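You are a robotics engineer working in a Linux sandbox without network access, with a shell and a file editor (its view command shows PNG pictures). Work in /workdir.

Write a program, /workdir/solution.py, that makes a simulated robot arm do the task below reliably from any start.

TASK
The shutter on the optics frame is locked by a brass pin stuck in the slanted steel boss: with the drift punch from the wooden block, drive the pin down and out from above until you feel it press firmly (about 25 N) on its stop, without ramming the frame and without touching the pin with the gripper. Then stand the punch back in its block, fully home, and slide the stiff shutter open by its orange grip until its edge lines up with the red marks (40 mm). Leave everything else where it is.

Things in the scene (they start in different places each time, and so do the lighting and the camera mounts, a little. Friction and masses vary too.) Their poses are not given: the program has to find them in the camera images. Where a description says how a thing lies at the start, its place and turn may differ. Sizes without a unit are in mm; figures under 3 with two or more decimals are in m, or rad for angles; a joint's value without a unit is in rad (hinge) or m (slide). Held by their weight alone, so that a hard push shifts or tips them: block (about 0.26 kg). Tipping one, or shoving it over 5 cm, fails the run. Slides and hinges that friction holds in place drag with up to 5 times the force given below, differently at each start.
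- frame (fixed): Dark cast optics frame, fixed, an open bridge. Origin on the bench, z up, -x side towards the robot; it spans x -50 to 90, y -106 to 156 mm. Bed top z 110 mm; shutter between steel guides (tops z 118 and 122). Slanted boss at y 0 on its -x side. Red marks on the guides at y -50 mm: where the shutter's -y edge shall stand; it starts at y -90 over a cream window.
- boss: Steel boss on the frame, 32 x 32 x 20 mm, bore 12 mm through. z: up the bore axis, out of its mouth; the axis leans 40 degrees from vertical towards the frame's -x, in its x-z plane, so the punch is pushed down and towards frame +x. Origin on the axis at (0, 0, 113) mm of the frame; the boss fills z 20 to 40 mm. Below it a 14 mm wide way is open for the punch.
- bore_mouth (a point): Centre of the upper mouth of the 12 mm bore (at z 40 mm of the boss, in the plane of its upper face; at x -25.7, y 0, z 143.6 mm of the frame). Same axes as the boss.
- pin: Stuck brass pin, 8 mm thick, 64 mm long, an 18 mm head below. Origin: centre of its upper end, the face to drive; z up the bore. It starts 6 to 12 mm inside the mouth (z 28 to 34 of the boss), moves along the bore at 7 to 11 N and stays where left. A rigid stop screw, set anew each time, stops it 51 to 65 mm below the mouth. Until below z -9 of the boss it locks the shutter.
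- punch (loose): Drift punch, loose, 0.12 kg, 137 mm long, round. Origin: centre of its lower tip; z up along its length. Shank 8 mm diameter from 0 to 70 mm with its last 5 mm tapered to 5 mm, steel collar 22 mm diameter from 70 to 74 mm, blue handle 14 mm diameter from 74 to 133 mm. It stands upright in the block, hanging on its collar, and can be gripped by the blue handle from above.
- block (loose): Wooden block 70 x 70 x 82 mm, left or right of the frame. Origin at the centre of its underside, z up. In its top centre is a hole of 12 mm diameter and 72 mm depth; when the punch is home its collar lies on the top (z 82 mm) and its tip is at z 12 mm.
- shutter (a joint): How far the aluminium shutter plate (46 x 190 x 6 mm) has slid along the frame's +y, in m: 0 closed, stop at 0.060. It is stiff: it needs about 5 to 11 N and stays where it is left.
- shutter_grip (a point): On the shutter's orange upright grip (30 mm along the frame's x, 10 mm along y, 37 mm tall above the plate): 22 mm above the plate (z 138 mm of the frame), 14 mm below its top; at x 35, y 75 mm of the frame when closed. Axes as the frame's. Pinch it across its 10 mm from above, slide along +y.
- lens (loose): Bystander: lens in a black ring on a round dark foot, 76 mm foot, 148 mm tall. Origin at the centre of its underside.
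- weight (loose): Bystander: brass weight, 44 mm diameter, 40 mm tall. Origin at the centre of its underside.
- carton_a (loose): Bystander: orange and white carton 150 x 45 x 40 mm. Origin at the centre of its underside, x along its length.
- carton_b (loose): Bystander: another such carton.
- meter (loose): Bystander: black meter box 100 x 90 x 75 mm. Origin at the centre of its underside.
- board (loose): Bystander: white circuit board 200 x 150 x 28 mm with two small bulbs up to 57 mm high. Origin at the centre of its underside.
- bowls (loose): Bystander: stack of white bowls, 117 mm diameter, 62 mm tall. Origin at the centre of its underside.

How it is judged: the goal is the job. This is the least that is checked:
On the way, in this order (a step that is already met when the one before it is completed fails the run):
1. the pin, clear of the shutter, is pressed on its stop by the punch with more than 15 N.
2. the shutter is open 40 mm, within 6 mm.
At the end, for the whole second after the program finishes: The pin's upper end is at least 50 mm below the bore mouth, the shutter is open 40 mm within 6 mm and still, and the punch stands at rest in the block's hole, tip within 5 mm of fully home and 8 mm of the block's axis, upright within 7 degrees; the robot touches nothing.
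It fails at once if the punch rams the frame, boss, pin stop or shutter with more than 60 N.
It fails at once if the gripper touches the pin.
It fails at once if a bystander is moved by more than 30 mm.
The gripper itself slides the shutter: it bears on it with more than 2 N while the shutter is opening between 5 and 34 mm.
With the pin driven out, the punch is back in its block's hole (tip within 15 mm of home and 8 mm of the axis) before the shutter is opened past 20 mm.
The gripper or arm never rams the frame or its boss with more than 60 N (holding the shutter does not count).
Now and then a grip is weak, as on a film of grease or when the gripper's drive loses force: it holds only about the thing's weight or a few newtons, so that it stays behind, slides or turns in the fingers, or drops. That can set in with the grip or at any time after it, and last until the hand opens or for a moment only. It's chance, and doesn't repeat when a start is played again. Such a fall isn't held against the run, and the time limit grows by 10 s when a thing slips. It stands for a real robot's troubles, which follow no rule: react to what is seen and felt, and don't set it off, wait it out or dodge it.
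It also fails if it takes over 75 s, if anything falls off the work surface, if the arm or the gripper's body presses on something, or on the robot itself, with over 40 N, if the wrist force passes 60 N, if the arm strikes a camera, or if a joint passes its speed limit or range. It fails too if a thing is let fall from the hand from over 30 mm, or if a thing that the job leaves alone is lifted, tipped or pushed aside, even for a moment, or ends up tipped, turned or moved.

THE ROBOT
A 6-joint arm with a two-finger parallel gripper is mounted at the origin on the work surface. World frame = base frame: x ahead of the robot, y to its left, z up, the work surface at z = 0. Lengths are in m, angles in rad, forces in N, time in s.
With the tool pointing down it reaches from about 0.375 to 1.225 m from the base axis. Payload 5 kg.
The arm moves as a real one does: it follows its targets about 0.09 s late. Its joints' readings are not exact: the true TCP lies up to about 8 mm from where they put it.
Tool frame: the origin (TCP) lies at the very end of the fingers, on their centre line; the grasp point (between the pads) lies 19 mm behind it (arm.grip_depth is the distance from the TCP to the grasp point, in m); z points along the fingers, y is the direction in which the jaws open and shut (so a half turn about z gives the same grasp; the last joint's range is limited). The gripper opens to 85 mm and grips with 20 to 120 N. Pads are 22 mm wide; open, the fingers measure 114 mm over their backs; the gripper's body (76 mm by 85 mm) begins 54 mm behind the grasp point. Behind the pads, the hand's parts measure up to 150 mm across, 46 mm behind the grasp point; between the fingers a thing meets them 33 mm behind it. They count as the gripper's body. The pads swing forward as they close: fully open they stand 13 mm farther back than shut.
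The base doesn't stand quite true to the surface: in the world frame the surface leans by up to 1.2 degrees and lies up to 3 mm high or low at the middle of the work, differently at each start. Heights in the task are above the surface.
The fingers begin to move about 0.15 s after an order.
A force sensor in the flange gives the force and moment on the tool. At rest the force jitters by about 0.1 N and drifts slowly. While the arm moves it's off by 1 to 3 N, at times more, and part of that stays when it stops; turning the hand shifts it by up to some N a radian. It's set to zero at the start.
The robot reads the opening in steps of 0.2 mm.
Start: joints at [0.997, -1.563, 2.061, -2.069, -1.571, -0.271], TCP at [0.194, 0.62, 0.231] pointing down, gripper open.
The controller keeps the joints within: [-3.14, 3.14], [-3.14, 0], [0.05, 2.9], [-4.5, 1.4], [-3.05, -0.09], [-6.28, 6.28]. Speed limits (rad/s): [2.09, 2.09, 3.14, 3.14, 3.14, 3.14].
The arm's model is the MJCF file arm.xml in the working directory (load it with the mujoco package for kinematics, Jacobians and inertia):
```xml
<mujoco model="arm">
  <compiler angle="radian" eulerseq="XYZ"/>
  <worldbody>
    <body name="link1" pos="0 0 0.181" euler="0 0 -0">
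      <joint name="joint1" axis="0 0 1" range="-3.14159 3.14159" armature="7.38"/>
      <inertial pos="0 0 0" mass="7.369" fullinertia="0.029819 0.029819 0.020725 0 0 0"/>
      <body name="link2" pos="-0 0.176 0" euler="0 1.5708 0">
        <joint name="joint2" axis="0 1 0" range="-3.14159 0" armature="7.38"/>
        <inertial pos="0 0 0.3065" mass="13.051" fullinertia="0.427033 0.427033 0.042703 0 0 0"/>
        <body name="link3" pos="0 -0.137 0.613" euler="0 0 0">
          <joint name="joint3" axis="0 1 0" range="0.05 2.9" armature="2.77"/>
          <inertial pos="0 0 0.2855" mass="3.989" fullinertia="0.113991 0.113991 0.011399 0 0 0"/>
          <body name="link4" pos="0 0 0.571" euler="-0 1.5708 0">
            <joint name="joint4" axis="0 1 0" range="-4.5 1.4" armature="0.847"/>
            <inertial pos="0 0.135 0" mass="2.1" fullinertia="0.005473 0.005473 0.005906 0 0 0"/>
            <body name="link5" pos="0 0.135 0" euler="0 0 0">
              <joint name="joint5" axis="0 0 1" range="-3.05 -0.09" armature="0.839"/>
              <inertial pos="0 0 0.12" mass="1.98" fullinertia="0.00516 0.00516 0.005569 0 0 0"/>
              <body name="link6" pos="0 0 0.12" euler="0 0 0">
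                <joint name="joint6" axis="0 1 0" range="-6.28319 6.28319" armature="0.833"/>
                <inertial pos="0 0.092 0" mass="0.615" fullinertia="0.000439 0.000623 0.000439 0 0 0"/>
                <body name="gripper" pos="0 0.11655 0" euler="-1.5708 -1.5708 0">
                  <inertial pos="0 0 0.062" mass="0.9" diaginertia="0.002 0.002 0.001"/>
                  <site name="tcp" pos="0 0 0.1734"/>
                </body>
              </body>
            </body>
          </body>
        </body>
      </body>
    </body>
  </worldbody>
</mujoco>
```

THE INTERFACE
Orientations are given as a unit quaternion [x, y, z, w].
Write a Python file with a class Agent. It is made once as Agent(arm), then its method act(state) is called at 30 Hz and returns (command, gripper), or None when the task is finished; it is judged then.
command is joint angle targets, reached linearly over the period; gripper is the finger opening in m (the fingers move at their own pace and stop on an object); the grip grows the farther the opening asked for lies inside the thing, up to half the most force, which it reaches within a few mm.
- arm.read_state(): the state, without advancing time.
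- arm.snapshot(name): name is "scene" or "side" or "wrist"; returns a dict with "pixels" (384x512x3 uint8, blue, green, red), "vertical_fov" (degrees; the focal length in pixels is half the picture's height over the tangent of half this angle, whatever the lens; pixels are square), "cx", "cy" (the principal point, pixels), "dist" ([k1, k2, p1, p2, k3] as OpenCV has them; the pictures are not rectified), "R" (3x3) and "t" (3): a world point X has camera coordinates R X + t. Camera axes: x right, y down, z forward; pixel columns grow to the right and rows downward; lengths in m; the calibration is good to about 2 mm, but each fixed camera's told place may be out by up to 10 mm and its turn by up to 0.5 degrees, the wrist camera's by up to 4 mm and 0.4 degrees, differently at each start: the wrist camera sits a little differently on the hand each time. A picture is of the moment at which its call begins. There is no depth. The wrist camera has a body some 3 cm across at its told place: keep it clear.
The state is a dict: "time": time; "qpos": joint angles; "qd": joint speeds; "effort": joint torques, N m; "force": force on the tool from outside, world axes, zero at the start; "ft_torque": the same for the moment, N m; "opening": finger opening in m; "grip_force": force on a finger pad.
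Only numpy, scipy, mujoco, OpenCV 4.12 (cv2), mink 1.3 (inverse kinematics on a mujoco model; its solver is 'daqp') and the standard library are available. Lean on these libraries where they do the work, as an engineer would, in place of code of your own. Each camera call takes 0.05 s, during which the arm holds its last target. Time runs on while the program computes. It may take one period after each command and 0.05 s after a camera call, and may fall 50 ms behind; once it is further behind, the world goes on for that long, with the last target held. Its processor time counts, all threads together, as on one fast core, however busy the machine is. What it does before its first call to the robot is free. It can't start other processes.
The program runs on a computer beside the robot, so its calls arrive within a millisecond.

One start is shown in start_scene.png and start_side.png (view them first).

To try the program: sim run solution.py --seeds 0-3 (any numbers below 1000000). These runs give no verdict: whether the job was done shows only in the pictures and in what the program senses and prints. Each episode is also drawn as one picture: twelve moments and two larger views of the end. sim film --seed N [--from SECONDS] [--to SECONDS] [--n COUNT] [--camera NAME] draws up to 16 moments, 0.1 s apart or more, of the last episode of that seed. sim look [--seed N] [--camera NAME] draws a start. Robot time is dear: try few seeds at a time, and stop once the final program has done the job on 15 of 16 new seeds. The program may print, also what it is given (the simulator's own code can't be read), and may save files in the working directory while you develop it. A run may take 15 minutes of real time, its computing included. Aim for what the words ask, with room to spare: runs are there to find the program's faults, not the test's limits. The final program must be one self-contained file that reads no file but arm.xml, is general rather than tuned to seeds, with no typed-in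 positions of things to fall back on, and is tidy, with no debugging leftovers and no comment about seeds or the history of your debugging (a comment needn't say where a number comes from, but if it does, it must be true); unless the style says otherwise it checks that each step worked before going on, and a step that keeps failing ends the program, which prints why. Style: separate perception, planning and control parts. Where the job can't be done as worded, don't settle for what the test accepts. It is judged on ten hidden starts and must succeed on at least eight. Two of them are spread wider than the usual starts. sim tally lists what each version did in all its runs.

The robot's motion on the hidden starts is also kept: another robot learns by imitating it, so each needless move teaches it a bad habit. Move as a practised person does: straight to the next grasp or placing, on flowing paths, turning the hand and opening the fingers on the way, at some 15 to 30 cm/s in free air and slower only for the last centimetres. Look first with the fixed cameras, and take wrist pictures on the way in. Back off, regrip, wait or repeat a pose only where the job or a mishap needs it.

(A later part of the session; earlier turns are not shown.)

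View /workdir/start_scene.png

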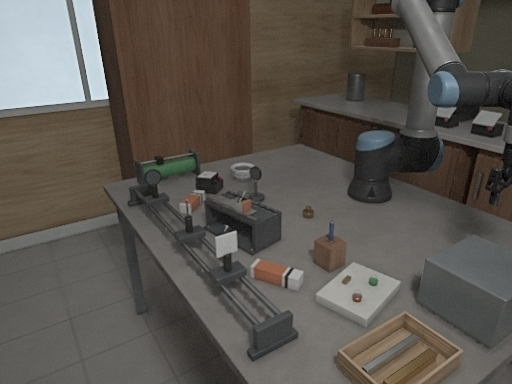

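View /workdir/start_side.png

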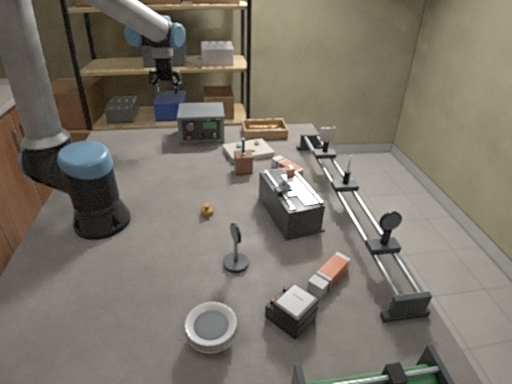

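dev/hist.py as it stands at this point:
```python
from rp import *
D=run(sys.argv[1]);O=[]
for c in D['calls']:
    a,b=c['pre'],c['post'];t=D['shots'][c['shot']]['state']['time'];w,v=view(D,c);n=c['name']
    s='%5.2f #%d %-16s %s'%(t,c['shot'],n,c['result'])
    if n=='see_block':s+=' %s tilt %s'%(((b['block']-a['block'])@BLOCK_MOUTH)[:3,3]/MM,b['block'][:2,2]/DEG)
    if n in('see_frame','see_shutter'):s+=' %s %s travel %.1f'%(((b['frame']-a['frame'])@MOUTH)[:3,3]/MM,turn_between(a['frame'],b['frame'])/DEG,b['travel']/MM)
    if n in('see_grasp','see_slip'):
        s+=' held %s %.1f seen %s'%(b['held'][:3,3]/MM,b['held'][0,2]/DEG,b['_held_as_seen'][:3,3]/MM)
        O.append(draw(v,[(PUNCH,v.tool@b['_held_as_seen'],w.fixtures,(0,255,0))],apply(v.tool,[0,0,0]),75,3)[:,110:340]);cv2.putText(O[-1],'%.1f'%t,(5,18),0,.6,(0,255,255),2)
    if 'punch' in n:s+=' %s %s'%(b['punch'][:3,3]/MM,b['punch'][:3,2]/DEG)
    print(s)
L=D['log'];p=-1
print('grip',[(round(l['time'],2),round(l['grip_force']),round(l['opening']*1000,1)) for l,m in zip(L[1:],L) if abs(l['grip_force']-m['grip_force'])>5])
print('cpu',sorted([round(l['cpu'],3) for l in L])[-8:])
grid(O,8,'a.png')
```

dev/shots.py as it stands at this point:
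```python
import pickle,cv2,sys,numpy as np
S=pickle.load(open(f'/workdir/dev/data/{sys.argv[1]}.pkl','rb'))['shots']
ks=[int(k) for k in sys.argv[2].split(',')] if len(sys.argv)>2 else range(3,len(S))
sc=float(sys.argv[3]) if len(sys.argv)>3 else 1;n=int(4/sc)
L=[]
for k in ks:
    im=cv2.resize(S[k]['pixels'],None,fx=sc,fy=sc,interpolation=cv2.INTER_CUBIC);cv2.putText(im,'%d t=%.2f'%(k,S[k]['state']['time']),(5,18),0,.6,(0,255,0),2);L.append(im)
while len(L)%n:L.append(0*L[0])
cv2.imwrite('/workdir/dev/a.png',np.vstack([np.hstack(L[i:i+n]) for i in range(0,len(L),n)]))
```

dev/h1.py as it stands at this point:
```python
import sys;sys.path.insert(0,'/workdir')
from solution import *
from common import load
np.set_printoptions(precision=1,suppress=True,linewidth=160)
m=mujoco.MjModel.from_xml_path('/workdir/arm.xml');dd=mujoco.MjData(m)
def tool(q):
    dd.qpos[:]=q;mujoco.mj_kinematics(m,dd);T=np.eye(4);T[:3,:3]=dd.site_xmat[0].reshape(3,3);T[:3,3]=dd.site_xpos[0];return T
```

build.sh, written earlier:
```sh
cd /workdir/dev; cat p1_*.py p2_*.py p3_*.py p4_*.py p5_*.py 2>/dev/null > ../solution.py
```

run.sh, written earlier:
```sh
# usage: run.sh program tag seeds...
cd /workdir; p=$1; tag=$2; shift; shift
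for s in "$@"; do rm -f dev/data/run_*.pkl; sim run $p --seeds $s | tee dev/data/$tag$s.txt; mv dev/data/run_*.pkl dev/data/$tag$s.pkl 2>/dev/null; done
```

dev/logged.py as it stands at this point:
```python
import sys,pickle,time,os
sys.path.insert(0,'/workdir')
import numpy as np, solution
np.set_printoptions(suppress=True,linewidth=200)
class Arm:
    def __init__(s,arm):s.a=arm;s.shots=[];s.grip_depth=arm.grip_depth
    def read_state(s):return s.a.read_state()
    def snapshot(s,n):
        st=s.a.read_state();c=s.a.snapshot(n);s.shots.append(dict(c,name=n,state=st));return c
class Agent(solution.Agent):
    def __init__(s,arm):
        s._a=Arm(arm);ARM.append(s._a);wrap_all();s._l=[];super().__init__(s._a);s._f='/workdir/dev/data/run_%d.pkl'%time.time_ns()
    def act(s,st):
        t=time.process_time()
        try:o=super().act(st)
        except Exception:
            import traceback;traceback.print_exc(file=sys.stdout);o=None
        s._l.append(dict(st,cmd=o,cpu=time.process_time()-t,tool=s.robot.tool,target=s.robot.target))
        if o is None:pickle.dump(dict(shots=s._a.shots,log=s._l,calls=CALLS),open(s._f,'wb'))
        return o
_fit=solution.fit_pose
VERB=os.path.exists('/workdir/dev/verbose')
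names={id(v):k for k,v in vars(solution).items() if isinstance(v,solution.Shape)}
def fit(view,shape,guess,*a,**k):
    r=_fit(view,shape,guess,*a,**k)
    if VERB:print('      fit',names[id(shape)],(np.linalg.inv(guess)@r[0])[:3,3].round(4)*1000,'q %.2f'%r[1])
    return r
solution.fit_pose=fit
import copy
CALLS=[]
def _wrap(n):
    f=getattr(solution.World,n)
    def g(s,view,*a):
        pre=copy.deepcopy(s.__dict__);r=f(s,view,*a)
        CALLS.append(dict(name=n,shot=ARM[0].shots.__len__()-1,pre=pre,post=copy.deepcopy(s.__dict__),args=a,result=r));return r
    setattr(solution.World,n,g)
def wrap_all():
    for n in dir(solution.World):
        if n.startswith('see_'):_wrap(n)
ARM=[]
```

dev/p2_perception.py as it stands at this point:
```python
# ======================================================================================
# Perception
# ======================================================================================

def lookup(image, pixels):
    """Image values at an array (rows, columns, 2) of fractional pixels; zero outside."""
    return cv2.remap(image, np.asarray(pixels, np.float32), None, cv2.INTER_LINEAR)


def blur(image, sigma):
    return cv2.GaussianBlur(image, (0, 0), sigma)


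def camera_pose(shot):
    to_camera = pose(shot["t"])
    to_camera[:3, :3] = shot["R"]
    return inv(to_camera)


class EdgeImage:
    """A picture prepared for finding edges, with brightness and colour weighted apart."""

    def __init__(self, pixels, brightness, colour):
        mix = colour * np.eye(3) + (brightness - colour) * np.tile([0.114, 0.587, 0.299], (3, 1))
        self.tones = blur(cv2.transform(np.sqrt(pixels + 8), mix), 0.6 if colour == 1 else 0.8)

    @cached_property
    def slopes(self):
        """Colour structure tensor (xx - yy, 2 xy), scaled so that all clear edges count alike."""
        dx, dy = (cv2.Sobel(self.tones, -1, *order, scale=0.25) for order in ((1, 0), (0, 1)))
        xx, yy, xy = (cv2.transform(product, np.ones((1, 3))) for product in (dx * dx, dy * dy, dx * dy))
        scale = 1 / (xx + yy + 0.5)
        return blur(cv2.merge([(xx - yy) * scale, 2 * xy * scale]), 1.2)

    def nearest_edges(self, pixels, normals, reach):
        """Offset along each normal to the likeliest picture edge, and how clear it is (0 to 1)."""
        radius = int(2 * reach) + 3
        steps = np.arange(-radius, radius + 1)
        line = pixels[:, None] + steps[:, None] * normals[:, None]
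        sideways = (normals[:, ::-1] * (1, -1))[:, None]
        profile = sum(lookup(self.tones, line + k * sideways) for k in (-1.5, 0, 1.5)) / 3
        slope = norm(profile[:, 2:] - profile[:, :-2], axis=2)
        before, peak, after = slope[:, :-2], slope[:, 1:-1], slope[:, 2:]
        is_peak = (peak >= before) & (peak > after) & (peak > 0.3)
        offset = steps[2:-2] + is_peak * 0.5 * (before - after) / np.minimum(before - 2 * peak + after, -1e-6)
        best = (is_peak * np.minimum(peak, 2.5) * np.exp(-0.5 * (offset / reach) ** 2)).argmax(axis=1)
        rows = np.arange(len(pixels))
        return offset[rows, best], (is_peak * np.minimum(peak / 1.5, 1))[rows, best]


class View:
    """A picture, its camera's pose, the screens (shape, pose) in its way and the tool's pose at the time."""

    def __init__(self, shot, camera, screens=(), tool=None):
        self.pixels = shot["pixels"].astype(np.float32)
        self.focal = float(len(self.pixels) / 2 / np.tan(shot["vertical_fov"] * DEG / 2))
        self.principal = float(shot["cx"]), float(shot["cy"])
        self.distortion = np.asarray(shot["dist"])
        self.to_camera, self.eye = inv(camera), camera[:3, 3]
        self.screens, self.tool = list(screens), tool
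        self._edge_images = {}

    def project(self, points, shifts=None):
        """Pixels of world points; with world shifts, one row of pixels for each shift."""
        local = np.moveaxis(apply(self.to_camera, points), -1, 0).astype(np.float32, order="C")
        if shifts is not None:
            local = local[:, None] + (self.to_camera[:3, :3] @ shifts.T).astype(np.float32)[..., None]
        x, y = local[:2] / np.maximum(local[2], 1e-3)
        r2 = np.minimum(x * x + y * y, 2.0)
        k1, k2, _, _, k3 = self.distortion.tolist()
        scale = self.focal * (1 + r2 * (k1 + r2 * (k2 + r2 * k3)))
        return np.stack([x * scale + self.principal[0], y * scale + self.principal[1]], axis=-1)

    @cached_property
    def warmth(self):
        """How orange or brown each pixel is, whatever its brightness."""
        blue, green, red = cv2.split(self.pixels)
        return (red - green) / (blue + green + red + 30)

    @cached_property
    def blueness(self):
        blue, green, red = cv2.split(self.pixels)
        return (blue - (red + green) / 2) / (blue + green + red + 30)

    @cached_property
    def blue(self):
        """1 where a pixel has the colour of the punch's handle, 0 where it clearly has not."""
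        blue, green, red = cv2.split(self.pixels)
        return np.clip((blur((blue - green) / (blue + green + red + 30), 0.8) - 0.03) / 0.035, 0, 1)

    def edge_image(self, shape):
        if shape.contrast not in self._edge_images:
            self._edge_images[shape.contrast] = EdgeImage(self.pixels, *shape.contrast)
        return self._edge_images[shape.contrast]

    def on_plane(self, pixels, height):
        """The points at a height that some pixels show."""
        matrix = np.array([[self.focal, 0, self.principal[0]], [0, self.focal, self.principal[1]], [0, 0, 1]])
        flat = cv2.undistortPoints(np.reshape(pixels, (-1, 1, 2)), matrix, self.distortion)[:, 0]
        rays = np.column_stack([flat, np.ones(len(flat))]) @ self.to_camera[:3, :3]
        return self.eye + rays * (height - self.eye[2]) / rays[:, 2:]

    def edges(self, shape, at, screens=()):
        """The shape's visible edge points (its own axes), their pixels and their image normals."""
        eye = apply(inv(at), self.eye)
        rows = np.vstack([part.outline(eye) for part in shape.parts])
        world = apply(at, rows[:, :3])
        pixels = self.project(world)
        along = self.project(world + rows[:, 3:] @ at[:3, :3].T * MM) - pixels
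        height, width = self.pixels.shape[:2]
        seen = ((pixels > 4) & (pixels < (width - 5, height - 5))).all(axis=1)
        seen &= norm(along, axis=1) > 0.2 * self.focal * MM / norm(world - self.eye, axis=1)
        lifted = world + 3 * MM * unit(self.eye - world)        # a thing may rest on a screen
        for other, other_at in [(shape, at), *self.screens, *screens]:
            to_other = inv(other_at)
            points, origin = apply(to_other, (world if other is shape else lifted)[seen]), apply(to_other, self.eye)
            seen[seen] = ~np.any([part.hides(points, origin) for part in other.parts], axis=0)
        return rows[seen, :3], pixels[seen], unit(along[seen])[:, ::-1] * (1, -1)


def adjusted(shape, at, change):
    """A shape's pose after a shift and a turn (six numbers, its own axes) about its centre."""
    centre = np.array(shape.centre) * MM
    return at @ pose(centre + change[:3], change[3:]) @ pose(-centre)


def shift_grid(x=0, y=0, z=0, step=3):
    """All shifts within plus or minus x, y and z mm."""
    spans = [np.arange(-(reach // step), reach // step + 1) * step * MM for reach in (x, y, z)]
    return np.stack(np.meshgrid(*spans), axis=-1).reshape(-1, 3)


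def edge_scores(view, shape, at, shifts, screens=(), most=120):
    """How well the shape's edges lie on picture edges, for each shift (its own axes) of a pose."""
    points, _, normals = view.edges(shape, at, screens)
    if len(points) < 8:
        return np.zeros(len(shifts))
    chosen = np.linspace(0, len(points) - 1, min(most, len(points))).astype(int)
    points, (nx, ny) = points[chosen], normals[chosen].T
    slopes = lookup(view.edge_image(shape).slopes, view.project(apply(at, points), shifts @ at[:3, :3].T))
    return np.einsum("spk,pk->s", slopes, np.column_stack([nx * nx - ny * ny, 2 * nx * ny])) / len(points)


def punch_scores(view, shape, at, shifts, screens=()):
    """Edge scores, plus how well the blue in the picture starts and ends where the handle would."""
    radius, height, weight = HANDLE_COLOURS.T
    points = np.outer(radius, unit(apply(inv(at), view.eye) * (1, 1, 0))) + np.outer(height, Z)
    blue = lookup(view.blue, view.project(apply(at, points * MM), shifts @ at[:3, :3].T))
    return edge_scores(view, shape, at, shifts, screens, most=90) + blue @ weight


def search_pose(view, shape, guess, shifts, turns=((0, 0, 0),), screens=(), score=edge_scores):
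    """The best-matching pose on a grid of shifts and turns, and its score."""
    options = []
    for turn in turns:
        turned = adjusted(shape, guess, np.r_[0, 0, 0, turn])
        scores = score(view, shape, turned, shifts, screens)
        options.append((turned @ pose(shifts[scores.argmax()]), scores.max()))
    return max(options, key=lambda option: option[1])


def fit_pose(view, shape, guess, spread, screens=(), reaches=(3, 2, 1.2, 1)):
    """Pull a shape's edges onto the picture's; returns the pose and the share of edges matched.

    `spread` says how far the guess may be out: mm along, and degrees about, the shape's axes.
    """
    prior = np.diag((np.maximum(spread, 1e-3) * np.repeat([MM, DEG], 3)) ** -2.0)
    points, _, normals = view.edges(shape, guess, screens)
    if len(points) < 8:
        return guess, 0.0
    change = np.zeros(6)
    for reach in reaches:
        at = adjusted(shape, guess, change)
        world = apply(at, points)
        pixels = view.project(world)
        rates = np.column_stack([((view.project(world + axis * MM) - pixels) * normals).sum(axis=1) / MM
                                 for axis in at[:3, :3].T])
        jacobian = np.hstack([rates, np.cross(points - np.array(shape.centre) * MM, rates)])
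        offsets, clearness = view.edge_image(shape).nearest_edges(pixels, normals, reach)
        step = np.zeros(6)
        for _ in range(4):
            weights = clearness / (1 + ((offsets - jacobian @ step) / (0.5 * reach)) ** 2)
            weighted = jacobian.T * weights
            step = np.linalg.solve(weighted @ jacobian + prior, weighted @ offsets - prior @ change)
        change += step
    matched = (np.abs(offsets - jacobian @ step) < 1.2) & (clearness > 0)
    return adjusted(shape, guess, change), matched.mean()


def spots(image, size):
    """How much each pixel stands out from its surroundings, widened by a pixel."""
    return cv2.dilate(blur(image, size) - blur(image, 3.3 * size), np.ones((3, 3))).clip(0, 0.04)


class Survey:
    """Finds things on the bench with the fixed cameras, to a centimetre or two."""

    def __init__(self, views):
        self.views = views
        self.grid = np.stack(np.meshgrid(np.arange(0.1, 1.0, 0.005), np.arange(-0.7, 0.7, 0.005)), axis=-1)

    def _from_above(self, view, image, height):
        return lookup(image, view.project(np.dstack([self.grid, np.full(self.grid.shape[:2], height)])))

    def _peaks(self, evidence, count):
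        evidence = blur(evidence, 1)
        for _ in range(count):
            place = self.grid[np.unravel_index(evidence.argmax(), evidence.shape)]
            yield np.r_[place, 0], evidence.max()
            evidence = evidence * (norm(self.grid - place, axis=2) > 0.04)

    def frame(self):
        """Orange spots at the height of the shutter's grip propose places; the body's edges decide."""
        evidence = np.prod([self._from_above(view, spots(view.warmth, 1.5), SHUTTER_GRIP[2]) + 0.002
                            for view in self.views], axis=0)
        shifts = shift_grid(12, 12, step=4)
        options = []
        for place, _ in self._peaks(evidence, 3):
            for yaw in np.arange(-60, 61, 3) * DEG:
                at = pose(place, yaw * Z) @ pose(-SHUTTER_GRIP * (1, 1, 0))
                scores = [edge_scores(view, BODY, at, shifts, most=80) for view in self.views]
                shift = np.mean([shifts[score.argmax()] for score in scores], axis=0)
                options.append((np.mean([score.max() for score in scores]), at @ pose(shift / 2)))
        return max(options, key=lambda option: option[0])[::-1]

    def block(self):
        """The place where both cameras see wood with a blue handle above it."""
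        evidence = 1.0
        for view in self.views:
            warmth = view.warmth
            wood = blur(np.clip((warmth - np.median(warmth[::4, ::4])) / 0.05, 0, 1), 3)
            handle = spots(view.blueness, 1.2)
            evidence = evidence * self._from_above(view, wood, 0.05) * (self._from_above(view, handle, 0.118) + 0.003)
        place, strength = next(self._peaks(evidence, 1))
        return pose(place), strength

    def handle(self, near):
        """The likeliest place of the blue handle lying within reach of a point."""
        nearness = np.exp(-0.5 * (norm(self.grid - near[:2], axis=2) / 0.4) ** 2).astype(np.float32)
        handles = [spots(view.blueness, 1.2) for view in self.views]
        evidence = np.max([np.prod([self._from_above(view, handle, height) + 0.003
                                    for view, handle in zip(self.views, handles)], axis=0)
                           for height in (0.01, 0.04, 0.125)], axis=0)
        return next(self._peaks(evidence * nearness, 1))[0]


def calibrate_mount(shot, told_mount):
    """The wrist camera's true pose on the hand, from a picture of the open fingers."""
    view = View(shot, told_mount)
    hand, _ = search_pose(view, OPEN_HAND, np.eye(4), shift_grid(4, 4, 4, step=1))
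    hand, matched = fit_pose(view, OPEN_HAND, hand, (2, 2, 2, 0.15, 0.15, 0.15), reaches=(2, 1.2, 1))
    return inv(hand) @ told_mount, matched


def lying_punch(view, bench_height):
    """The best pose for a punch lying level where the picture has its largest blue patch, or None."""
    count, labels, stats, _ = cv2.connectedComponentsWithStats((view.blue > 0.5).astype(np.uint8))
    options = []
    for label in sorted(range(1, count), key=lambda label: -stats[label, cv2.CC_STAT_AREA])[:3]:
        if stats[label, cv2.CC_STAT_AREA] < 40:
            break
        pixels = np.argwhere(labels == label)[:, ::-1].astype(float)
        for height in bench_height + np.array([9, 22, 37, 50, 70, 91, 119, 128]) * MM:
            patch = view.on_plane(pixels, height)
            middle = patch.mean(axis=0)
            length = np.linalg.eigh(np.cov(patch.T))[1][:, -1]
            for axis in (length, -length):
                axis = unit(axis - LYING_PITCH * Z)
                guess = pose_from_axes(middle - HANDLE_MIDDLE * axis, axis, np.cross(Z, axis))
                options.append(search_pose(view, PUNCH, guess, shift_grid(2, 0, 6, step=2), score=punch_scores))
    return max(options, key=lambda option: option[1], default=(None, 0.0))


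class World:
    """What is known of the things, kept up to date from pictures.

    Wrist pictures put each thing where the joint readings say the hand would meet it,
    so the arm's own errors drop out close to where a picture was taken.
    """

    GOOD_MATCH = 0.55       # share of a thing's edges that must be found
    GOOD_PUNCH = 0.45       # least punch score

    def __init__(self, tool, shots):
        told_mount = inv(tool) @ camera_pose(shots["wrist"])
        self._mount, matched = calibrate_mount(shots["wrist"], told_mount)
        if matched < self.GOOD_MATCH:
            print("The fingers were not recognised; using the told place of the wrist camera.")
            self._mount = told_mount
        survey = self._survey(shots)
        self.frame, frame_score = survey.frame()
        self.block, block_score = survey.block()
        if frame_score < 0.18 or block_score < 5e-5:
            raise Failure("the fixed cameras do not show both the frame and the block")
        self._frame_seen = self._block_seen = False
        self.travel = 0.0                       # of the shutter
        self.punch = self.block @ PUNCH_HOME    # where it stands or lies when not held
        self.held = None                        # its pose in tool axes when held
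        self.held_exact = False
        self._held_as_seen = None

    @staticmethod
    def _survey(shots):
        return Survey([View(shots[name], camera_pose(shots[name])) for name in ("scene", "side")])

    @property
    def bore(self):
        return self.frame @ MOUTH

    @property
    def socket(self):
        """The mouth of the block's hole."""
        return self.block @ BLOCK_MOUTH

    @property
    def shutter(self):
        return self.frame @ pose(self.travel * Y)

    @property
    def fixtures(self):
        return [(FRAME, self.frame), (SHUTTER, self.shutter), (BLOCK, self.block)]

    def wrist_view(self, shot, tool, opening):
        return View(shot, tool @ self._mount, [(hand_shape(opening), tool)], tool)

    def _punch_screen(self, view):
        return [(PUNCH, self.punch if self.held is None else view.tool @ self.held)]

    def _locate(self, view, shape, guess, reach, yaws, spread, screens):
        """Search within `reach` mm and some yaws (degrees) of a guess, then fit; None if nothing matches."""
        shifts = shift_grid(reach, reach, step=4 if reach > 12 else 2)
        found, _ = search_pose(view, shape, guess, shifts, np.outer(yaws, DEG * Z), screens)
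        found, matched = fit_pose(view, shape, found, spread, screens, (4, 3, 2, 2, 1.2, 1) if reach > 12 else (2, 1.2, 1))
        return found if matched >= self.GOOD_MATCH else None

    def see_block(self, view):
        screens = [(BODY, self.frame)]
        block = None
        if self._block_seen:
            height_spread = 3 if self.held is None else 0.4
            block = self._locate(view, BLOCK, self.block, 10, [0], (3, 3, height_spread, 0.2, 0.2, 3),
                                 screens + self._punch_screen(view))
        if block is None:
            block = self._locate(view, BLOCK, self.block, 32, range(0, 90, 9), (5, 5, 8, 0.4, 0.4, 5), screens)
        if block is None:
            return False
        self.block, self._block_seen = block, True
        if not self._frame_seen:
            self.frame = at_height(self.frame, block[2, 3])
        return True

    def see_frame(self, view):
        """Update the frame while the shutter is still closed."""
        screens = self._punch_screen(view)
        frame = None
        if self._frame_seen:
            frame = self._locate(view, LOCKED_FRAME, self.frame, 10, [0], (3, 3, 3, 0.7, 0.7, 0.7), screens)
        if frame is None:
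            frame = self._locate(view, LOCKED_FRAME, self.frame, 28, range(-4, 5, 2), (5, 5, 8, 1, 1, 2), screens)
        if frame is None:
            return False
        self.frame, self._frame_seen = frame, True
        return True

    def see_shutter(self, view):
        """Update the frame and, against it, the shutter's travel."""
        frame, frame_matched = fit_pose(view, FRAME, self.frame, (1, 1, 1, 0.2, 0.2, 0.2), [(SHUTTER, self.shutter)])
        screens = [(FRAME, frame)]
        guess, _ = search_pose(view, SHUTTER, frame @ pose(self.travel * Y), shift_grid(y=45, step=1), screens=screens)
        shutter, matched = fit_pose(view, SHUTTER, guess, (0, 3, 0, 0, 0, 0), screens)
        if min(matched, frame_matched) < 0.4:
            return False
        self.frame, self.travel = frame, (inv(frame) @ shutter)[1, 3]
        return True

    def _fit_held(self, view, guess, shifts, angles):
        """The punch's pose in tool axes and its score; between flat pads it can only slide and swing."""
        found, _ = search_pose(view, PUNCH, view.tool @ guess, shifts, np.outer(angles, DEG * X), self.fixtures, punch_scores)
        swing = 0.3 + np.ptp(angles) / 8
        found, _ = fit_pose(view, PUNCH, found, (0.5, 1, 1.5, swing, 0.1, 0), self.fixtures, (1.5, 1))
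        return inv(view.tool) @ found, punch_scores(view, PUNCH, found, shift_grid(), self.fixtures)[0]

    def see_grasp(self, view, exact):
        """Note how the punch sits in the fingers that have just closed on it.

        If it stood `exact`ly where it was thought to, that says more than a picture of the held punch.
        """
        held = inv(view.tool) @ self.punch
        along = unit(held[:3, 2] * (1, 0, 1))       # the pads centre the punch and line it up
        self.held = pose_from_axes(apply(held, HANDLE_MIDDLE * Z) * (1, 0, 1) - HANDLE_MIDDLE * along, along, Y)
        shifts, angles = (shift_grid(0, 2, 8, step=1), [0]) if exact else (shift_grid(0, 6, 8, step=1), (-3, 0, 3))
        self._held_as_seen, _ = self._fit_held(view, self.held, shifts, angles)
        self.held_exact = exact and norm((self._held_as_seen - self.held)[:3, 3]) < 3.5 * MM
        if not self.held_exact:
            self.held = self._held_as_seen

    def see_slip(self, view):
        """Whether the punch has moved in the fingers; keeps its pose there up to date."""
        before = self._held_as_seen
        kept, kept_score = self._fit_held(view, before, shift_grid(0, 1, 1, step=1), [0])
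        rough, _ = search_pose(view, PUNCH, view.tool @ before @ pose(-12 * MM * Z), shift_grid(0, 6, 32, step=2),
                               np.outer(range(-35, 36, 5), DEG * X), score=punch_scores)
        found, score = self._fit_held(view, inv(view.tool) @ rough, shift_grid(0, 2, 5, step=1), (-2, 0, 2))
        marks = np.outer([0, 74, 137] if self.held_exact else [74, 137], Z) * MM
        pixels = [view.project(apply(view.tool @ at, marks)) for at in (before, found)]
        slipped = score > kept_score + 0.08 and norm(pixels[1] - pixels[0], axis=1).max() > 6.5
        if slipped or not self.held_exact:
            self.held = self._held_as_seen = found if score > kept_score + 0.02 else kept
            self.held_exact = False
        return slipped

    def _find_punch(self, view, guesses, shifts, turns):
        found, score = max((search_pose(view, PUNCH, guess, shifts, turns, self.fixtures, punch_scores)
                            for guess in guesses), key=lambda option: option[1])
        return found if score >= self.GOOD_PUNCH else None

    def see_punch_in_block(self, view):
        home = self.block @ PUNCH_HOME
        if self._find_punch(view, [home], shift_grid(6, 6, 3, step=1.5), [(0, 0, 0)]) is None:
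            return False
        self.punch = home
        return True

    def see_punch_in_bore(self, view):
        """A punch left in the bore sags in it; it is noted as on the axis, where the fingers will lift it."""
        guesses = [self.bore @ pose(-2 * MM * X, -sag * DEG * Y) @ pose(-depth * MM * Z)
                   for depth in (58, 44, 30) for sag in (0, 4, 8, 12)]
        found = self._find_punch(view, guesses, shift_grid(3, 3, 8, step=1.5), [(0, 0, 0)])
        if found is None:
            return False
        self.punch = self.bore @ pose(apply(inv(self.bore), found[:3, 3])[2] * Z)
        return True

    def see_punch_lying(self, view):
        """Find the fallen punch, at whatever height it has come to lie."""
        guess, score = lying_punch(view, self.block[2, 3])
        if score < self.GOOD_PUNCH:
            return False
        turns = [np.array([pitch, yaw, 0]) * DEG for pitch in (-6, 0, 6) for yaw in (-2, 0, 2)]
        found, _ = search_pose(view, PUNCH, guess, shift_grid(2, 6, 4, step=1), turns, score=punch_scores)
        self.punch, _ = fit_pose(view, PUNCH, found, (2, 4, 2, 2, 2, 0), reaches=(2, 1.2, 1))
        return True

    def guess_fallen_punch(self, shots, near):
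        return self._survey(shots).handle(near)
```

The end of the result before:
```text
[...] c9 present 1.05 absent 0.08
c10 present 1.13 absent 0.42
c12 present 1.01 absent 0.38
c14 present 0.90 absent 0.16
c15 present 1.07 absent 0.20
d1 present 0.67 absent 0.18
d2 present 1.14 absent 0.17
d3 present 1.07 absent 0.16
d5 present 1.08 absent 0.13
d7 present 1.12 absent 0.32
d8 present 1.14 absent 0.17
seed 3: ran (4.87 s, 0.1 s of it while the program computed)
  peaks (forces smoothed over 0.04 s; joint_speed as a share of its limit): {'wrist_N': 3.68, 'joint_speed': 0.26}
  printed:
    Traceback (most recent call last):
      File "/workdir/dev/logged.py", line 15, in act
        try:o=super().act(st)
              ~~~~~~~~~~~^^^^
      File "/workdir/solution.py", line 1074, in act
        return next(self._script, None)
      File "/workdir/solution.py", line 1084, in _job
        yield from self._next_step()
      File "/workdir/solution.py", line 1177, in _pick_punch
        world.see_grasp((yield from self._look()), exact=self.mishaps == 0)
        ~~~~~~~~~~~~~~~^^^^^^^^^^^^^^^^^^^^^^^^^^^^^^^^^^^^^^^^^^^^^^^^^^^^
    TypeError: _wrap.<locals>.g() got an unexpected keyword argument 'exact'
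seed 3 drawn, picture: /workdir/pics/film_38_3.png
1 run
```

```bash
cd /workdir/dev; wc -l p?_*.py; sed -i 's/def g(s,view,\*a):/def g(s,view,*a,**k):/; s/r=f(s,view,\*a)/r=f(s,view,*a,**k)/' logged.py; sed -i 's/GOOD_PUNCH = 0.45/GOOD_PUNCH = 0.52/' p2_perception.py; sh build.sh; sh run.sh dev/inject.py i 3
```

```text
  219 p1_geometry.py
  447 p2_perception.py
  179 p3_planning.py
  202 p4_control.py
  298 p5_task.py
 1345 total
seed 3: stopped at 9.29 s: the arm or the gripper's body pressed on something with over 40 N (9.29 s, 0.17 s of it while the program computed)
  peaks (forces smoothed over 0.04 s; joint_speed as a share of its limit): {'wrist_N': 70.73, 'joint_speed': 0.71}
  printed:
      3.5 s  Punch gripped.
      5.7 s  Mishap: the fingers closed on nothing.
      7.9 s  Punch found: bench.
seed 3 drawn, picture: /workdir/pics/film_39_3.png
1 run
```

```bash
cd /workdir/dev; python hist.py i3; python shots.py i3; sim film --seed 3 --from 4.6 --to 9.3 --n 12 --camera side
```

View /workdir/dev/a.png

View /workdir/pics/film_39_3.png

```text
 2.12 #3 see_block        True [-0.3  3.2  6.1] tilt [-0.4 -0.3]
 2.73 #4 see_block        True [ 0.9 -1.1 -0.9] tilt [-0.5 -0.4]
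grip [(3.48, 58, 12.6)]
cpu [0.001, 0.001, 0.001, 0.001, 0.009, 0.016, 0.029, 0.182]
picture: /workdir/dev/pics/part_0_3.png
Traceback (most recent call last):
  File "/workdir/dev/hist.py", line 16, in <module>
    grid(O,8,'a.png')
    ~~~~^^^^^^^^^^^^^
  File "/workdir/dev/rp.py", line 17, in grid
    cv2.imwrite('/workdir/dev/'+f,np.vstack([np.hstack(L[i:i+n]) for i in range(0,len(L),n)]))
                                  ~~~~~~~~~^^^^^^^^^^^^^^^^^^^^^^^^^^^^^^^^^^^^^^^^^^^^^^^^^^
ValueError: need at least one array to concatenate
```

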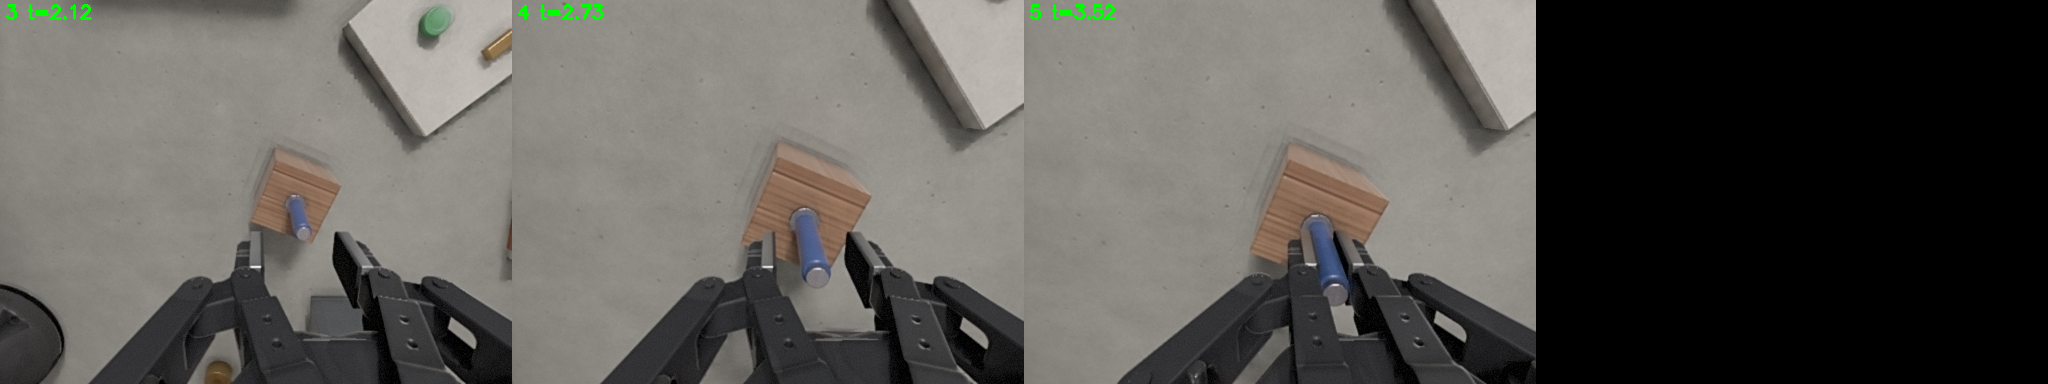

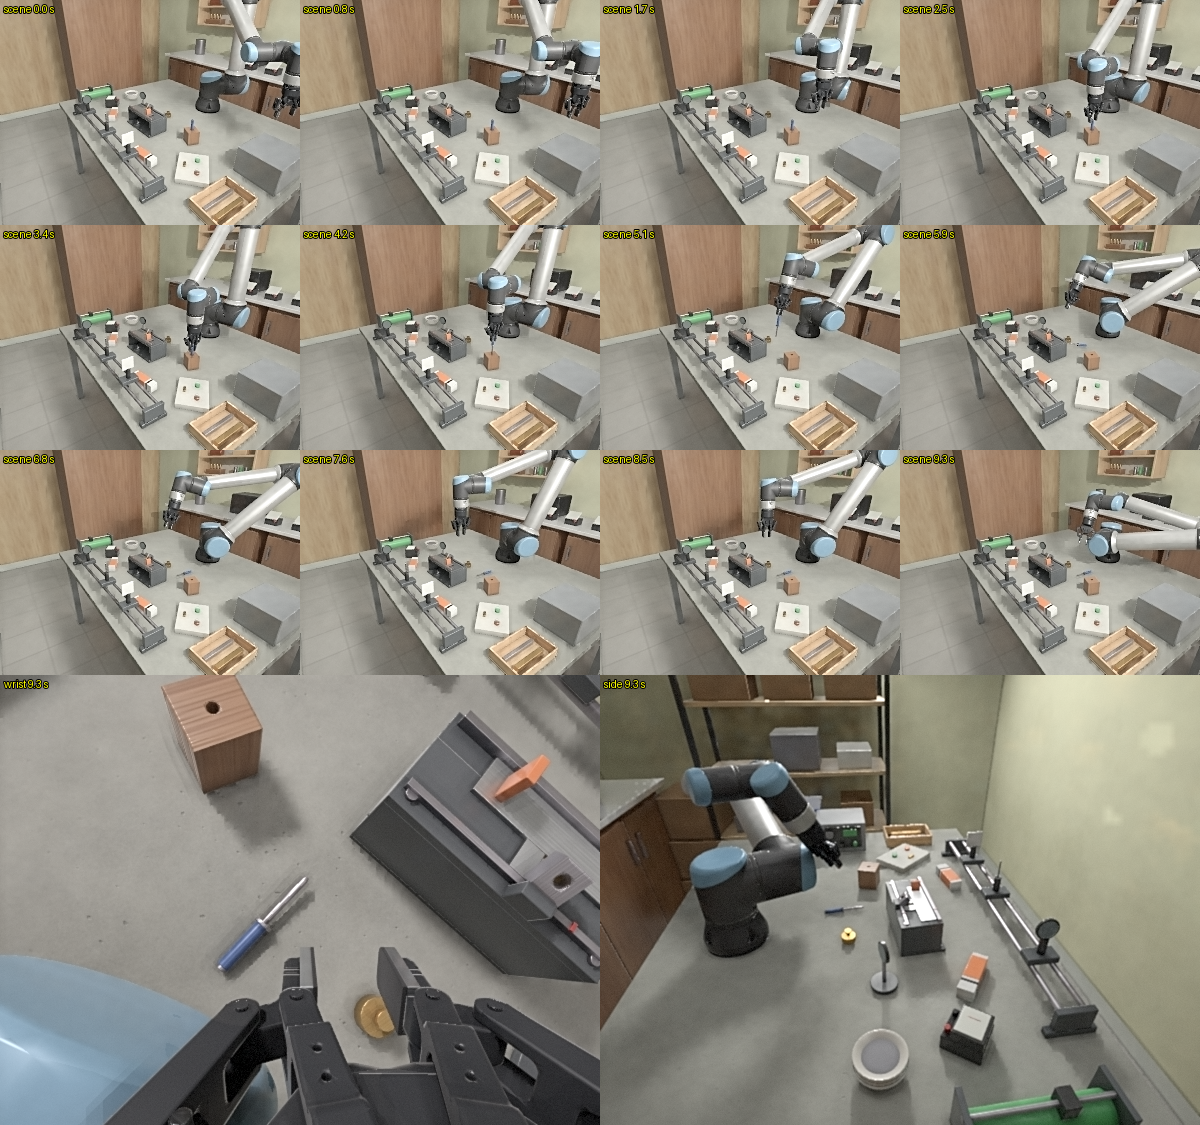

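```bash
cd /workdir/dev; rm -rf pics; cat > selfc.py <<'E'
from h1 import *
def armmodel():
    sp=mujoco.MjSpec.from_file('/workdir/arm.xml');C=mujoco.mjtGeom.mjGEOM_CAPSULE
    def cap(b,a,c,r):sp.body(b).add_geom(type=C,fromto=[*a,*c],size=[r,0,0])
    cap('link1',(0,0,-.18),(0,0,.03),.085);cap('link2',(0,-.13,0),(0,.03,0),.08);cap('link2',(0,0,0),(0,0,.6),.06)
    cap('link3',(0,0,0),(0,0,.57),.045);cap('link4',(0,-.03,0),(0,.13,0),.048);cap('link5',(0,0,-.03),(0,0,.13),.048);cap('link6',(0,-.02,0),(0,.11,0),.048)
    cap('gripper',(0,0,0),(0,0,.08),.048);cap('gripper',(0,-.055,.11),(0,.055,.11),.022);cap('gripper',(0,0,.1),(0,0,.16),.02);cap('gripper',(.079,-.023,.025),(.079,-.023,.03),.022)
    return sp.compile()
M=armmodel();Dd=mujoco.MjData(M)
pairs=[(a,b) for a in(0,1,2) for b in range(4,11)]+[(3,b) for b in range(7,11)]
def clear(q):
    Dd.qpos[:]=q;mujoco.mj_kinematics(M,Dd);d=[mujoco.mj_geomDistance(M,Dd,a,b,1.,None) for a,b in pairs];k=np.argmin(d);return d[k],pairs[k]
Q0=np.array([0.997,-1.563,2.061,-2.069,-1.571,-0.271])
class Fake:
    def read_state(s):return dict(qpos=Q0,force=np.zeros(3),opening=.04,qd=np.zeros(6),time=0,grip_force=0)
def play(r,move):
    Q=[];E=[]
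    for q,_ in r.follow(move):Q.append(q);E.append(norm((r._tool_at(q)-r.target)[:3,3]))
    Q=np.array(Q);c=[clear(q) for q in Q[::2]];k=np.argmin([x[0] for x in c])
    W=[norm(apply(r._tool_at(q),[0,0,-.29])[:2]) for q in Q]
    return 'T%.1f clr%4.0f%s rw%.0f v%.2f err%.0f q3 %.2f'%(len(Q)/30,c[k][0]/MM,c[k][1],min(W)/MM,(abs(np.diff(Q,axis=0))*30/JOINT_SPEEDS).max(),max(E)/MM,Q[:,2].max())
if __name__=='__main__':
  import os;os.chdir('/workdir')
  for fx,fy,yaw in((.58,0,0),(.54,0,0),(.52,0,0),(.5,0,0),(.48,0,0),(.46,0,0),(.48,.15,17),(.48,-.15,-17),(.72,0,0)):
    for b in((-.2,.24),(-.2,-.24),(-.08,-.35)):
        F=pose((fx,fy,0),yaw*DEG*Z);B=F@pose((*b,0));r=Robot(Fake());H=inv(HAND_ON_PUNCH);P=B@PUNCH_HOME;S=B@BLOCK_MOUTH;bore=F@MOUTH
        a=play(r,plan_reach(r.target,P@HAND_ON_PUNCH,False))
        c=play(r,plan_carry(P,H,plan_way_out(P,bore,S,bore),bore@pose(.005*Z)))
        play(r,Move([r.target,r.target@pose(.06*Z)]));P=r.target@H
        d=play(r,plan_carry(P,H,plan_way_out(P,S,S,bore),S@pose(.005*Z)))
        print(fx,fy,b,'|',a[:30],'|',c,'|',d)
E
python selfc.py
```

```text
0.58 0 (-0.2, 0.24) | T2.8 clr 123(3, 7) rw449 v0.30 | T2.8 clr  88(1, 5) rw273 v0.48 err0 q3 2.73 | T2.7 clr  85(1, 5) rw275 v0.56 err0 q3 2.73
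0.58 0 (-0.2, -0.24) | T4.5 clr 123(3, 7) rw411 v0.34 | T2.8 clr  88(1, 5) rw273 v0.44 err0 q3 2.73 | T2.7 clr  85(1, 5) rw275 v0.56 err0 q3 2.73
0.58 0 (-0.08, -0.35) | T4.9 clr 123(3, 7) rw464 v0.30 | T3.0 clr  88(1, 5) rw279 v0.35 err0 q3 2.73 | T3.0 clr  85(1, 5) rw279 v0.55 err0 q3 2.73
0.54 0 (-0.2, 0.24) | T2.8 clr 123(3, 7) rw416 v0.32 | T2.8 clr  59(0, 4) rw233 v0.58 err0 q3 2.78 | T2.8 clr  52(1, 5) rw235 v0.61 err0 q3 2.79
0.54 0 (-0.2, -0.24) | T4.4 clr 123(3, 7) rw368 v0.38 | T2.8 clr  59(0, 4) rw233 v0.47 err0 q3 2.78 | T2.8 clr  52(1, 5) rw235 v0.61 err0 q3 2.79
0.54 0 (-0.08, -0.35) | T4.9 clr 123(3, 7) rw465 v0.30 | T3.0 clr  59(0, 4) rw239 v0.38 err0 q3 2.78 | T3.0 clr  52(1, 5) rw239 v0.60 err0 q3 2.79
0.52 0 (-0.2, 0.24) | T2.8 clr 123(3, 7) rw400 v0.33 | T2.9 clr  49(0, 4) rw213 v0.59 err0 q3 2.79 | T2.8 clr  36(1, 5) rw215 v0.63 err0 q3 2.82
0.52 0 (-0.2, -0.24) | T4.4 clr 123(3, 7) rw346 v0.41 | T2.8 clr  49(0, 4) rw213 v0.51 err0 q3 2.79 | T2.8 clr  36(1, 5) rw215 v0.62 err0 q3 2.82
0.52 0 (-0.08, -0.35) | T4.9 clr 123(3, 7) rw464 v0.30 | T3.0 clr  49(0, 4) rw219 v0.42 err0 q3 2.79 | T3.0 clr  36(1, 5) rw219 v0.62 err0 q3 2.82
0.5 0 (-0.2, 0.24) | T2.7 clr 123(3, 7) rw384 v0.34 | T3.0 clr  43(0, 4) rw194 v0.61 err0 q3 2.80 | T3.0 clr  21(0, 4) rw195 v0.70 err0 q3 2.85
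0.5 0 (-0.2, -0.24) | T4.4 clr 123(3, 7) rw325 v0.44 | T2.8 clr  43(0, 4) rw194 v0.57 err0 q3 2.80 | T2.8 clr  21(0, 4) rw195 v0.63 err0 q3 2.85
0.5 0 (-0.08, -0.35) | T4.9 clr 123(3, 7) rw461 v0.30 | T3.0 clr  43(0, 4) rw199 v0.50 err0 q3 2.80 | T3.1 clr  21(0, 4) rw199 v0.63 err0 q3 2.85
0.48 0 (-0.2, 0.24) | T2.7 clr 123(3, 7) rw369 v0.35 | T3.3 clr  20(1, 8) rw175 v0.62 err0 q3 2.79 | T3.4 clr   7(0, 4) rw176 v0.80 err0 q3 2.87
0.48 0 (-0.2, -0.24) | T4.4 clr 123(3, 7) rw304 v0.48 | T2.9 clr  17(1, 8) rw175 v0.80 err1 q3 2.79 | T3.0 clr   7(0, 4) rw176 v0.64 err0 q3 2.87
0.48 0 (-0.08, -0.35) | T4.9 clr 123(3, 7) rw456 v0.30 | T3.1 clr  28(1, 8) rw180 v0.65 err0 q3 2.79 | T3.2 clr   7(0, 4) rw179 v0.63 err0 q3 2.87
0.46 0 (-0.2, 0.24) | T2.7 clr 123(3, 7) rw354 v0.35 | T6.6 clr  -4(1, 8) rw174 v0.80 err54 q3 2.76 | T6.9 clr  -4(1, 8) rw174 v0.80 err42 q3 2.88
0.46 0 (-0.2, -0.24) | T4.3 clr 110(1, 8) rw283 v0.52 | T6.4 clr  -5(1, 8) rw174 v0.80 err110 q3 2.76 | T8.6 clr  -4(1, 8) rw174 v0.80 err144 q3 2.88
0.46 0 (-0.08, -0.35) | T4.9 clr 123(3, 7) rw448 v0.31 | T5.9 clr  -4(1, 8) rw174 v0.80 err93 q3 2.76 | T6.9 clr  -4(1, 8) rw174 v0.80 err89 q3 2.88
0.48 0.15 (-0.2, 0.24) | T2.5 clr 123(3, 7) rw388 v0.33 | T3.0 clr  43(0, 4) rw197 v0.61 err0 q3 2.80 | T2.9 clr  23(0, 4) rw198 v0.69 err0 q3 2.85
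0.48 0.15 (-0.2, -0.24) | T4.1 clr 123(3, 7) rw336 v0.42 | T2.8 clr  43(0, 4) rw196 v0.56 err0 q3 2.80 | T2.8 clr  23(0, 4) rw198 v0.63 err0 q3 2.85
0.48 0.15 (-0.08, -0.35) | T4.4 clr 123(3, 7) rw451 v0.30 | T3.0 clr  43(0, 4) rw202 v0.48 err0 q3 2.80 | T3.0 clr  23(0, 4) rw202 v0.63 err0 q3 2.85
0.48 -0.15 (-0.2, 0.24) | T3.1 clr 123(3, 7) rw385 v0.36 | T3.0 clr  44(0, 4) rw196 v0.61 err0 q3 2.80 | T3.0 clr  23(0, 4) rw198 v0.68 err0 q3 2.84
0.48 -0.15 (-0.2, -0.24) | T4.7 clr 123(3, 7) rw306 v0.47 | T2.8 clr  44(0, 4) rw197 v0.55 err0 q3 2.80 | T2.8 clr  23(0, 4) rw198 v0.63 err0 q3 2.84
0.48 -0.15 (-0.08, -0.35) | T5.5 clr 123(3, 7) rw463 v0.29 | T3.0 clr  44(0, 4) rw203 v0.49 err0 q3 2.80 | T3.0 clr  23(0, 4) rw202 v0.63 err0 q3 2.84
0.72 0 (-0.2, 0.24) | T3.1 clr 123(3, 7) rw551 v0.25 | T2.8 clr 122(3, 7) rw413 v0.32 err0 q3 2.53 | T2.7 clr 122(3, 7) rw415 v0.36 err0 q3 2.53
0.72 0 (-0.2, -0.24) | T4.5 clr 123(3, 7) rw455 v0.30 | T2.8 clr 123(3, 7) rw413 v0.40 err0 q3 2.53 | T2.7 clr 123(3, 7) rw415 v0.39 err0 q3 2.53
0.72 0 (-0.08, -0.35) | T5.0 clr 123(3, 7) rw449 v0.31 | T3.0 clr 123(3, 7) rw419 v0.32 err0 q3 2.52 | T3.0 clr 123(3, 7) rw419 v0.34 err0 q3 2.53
```

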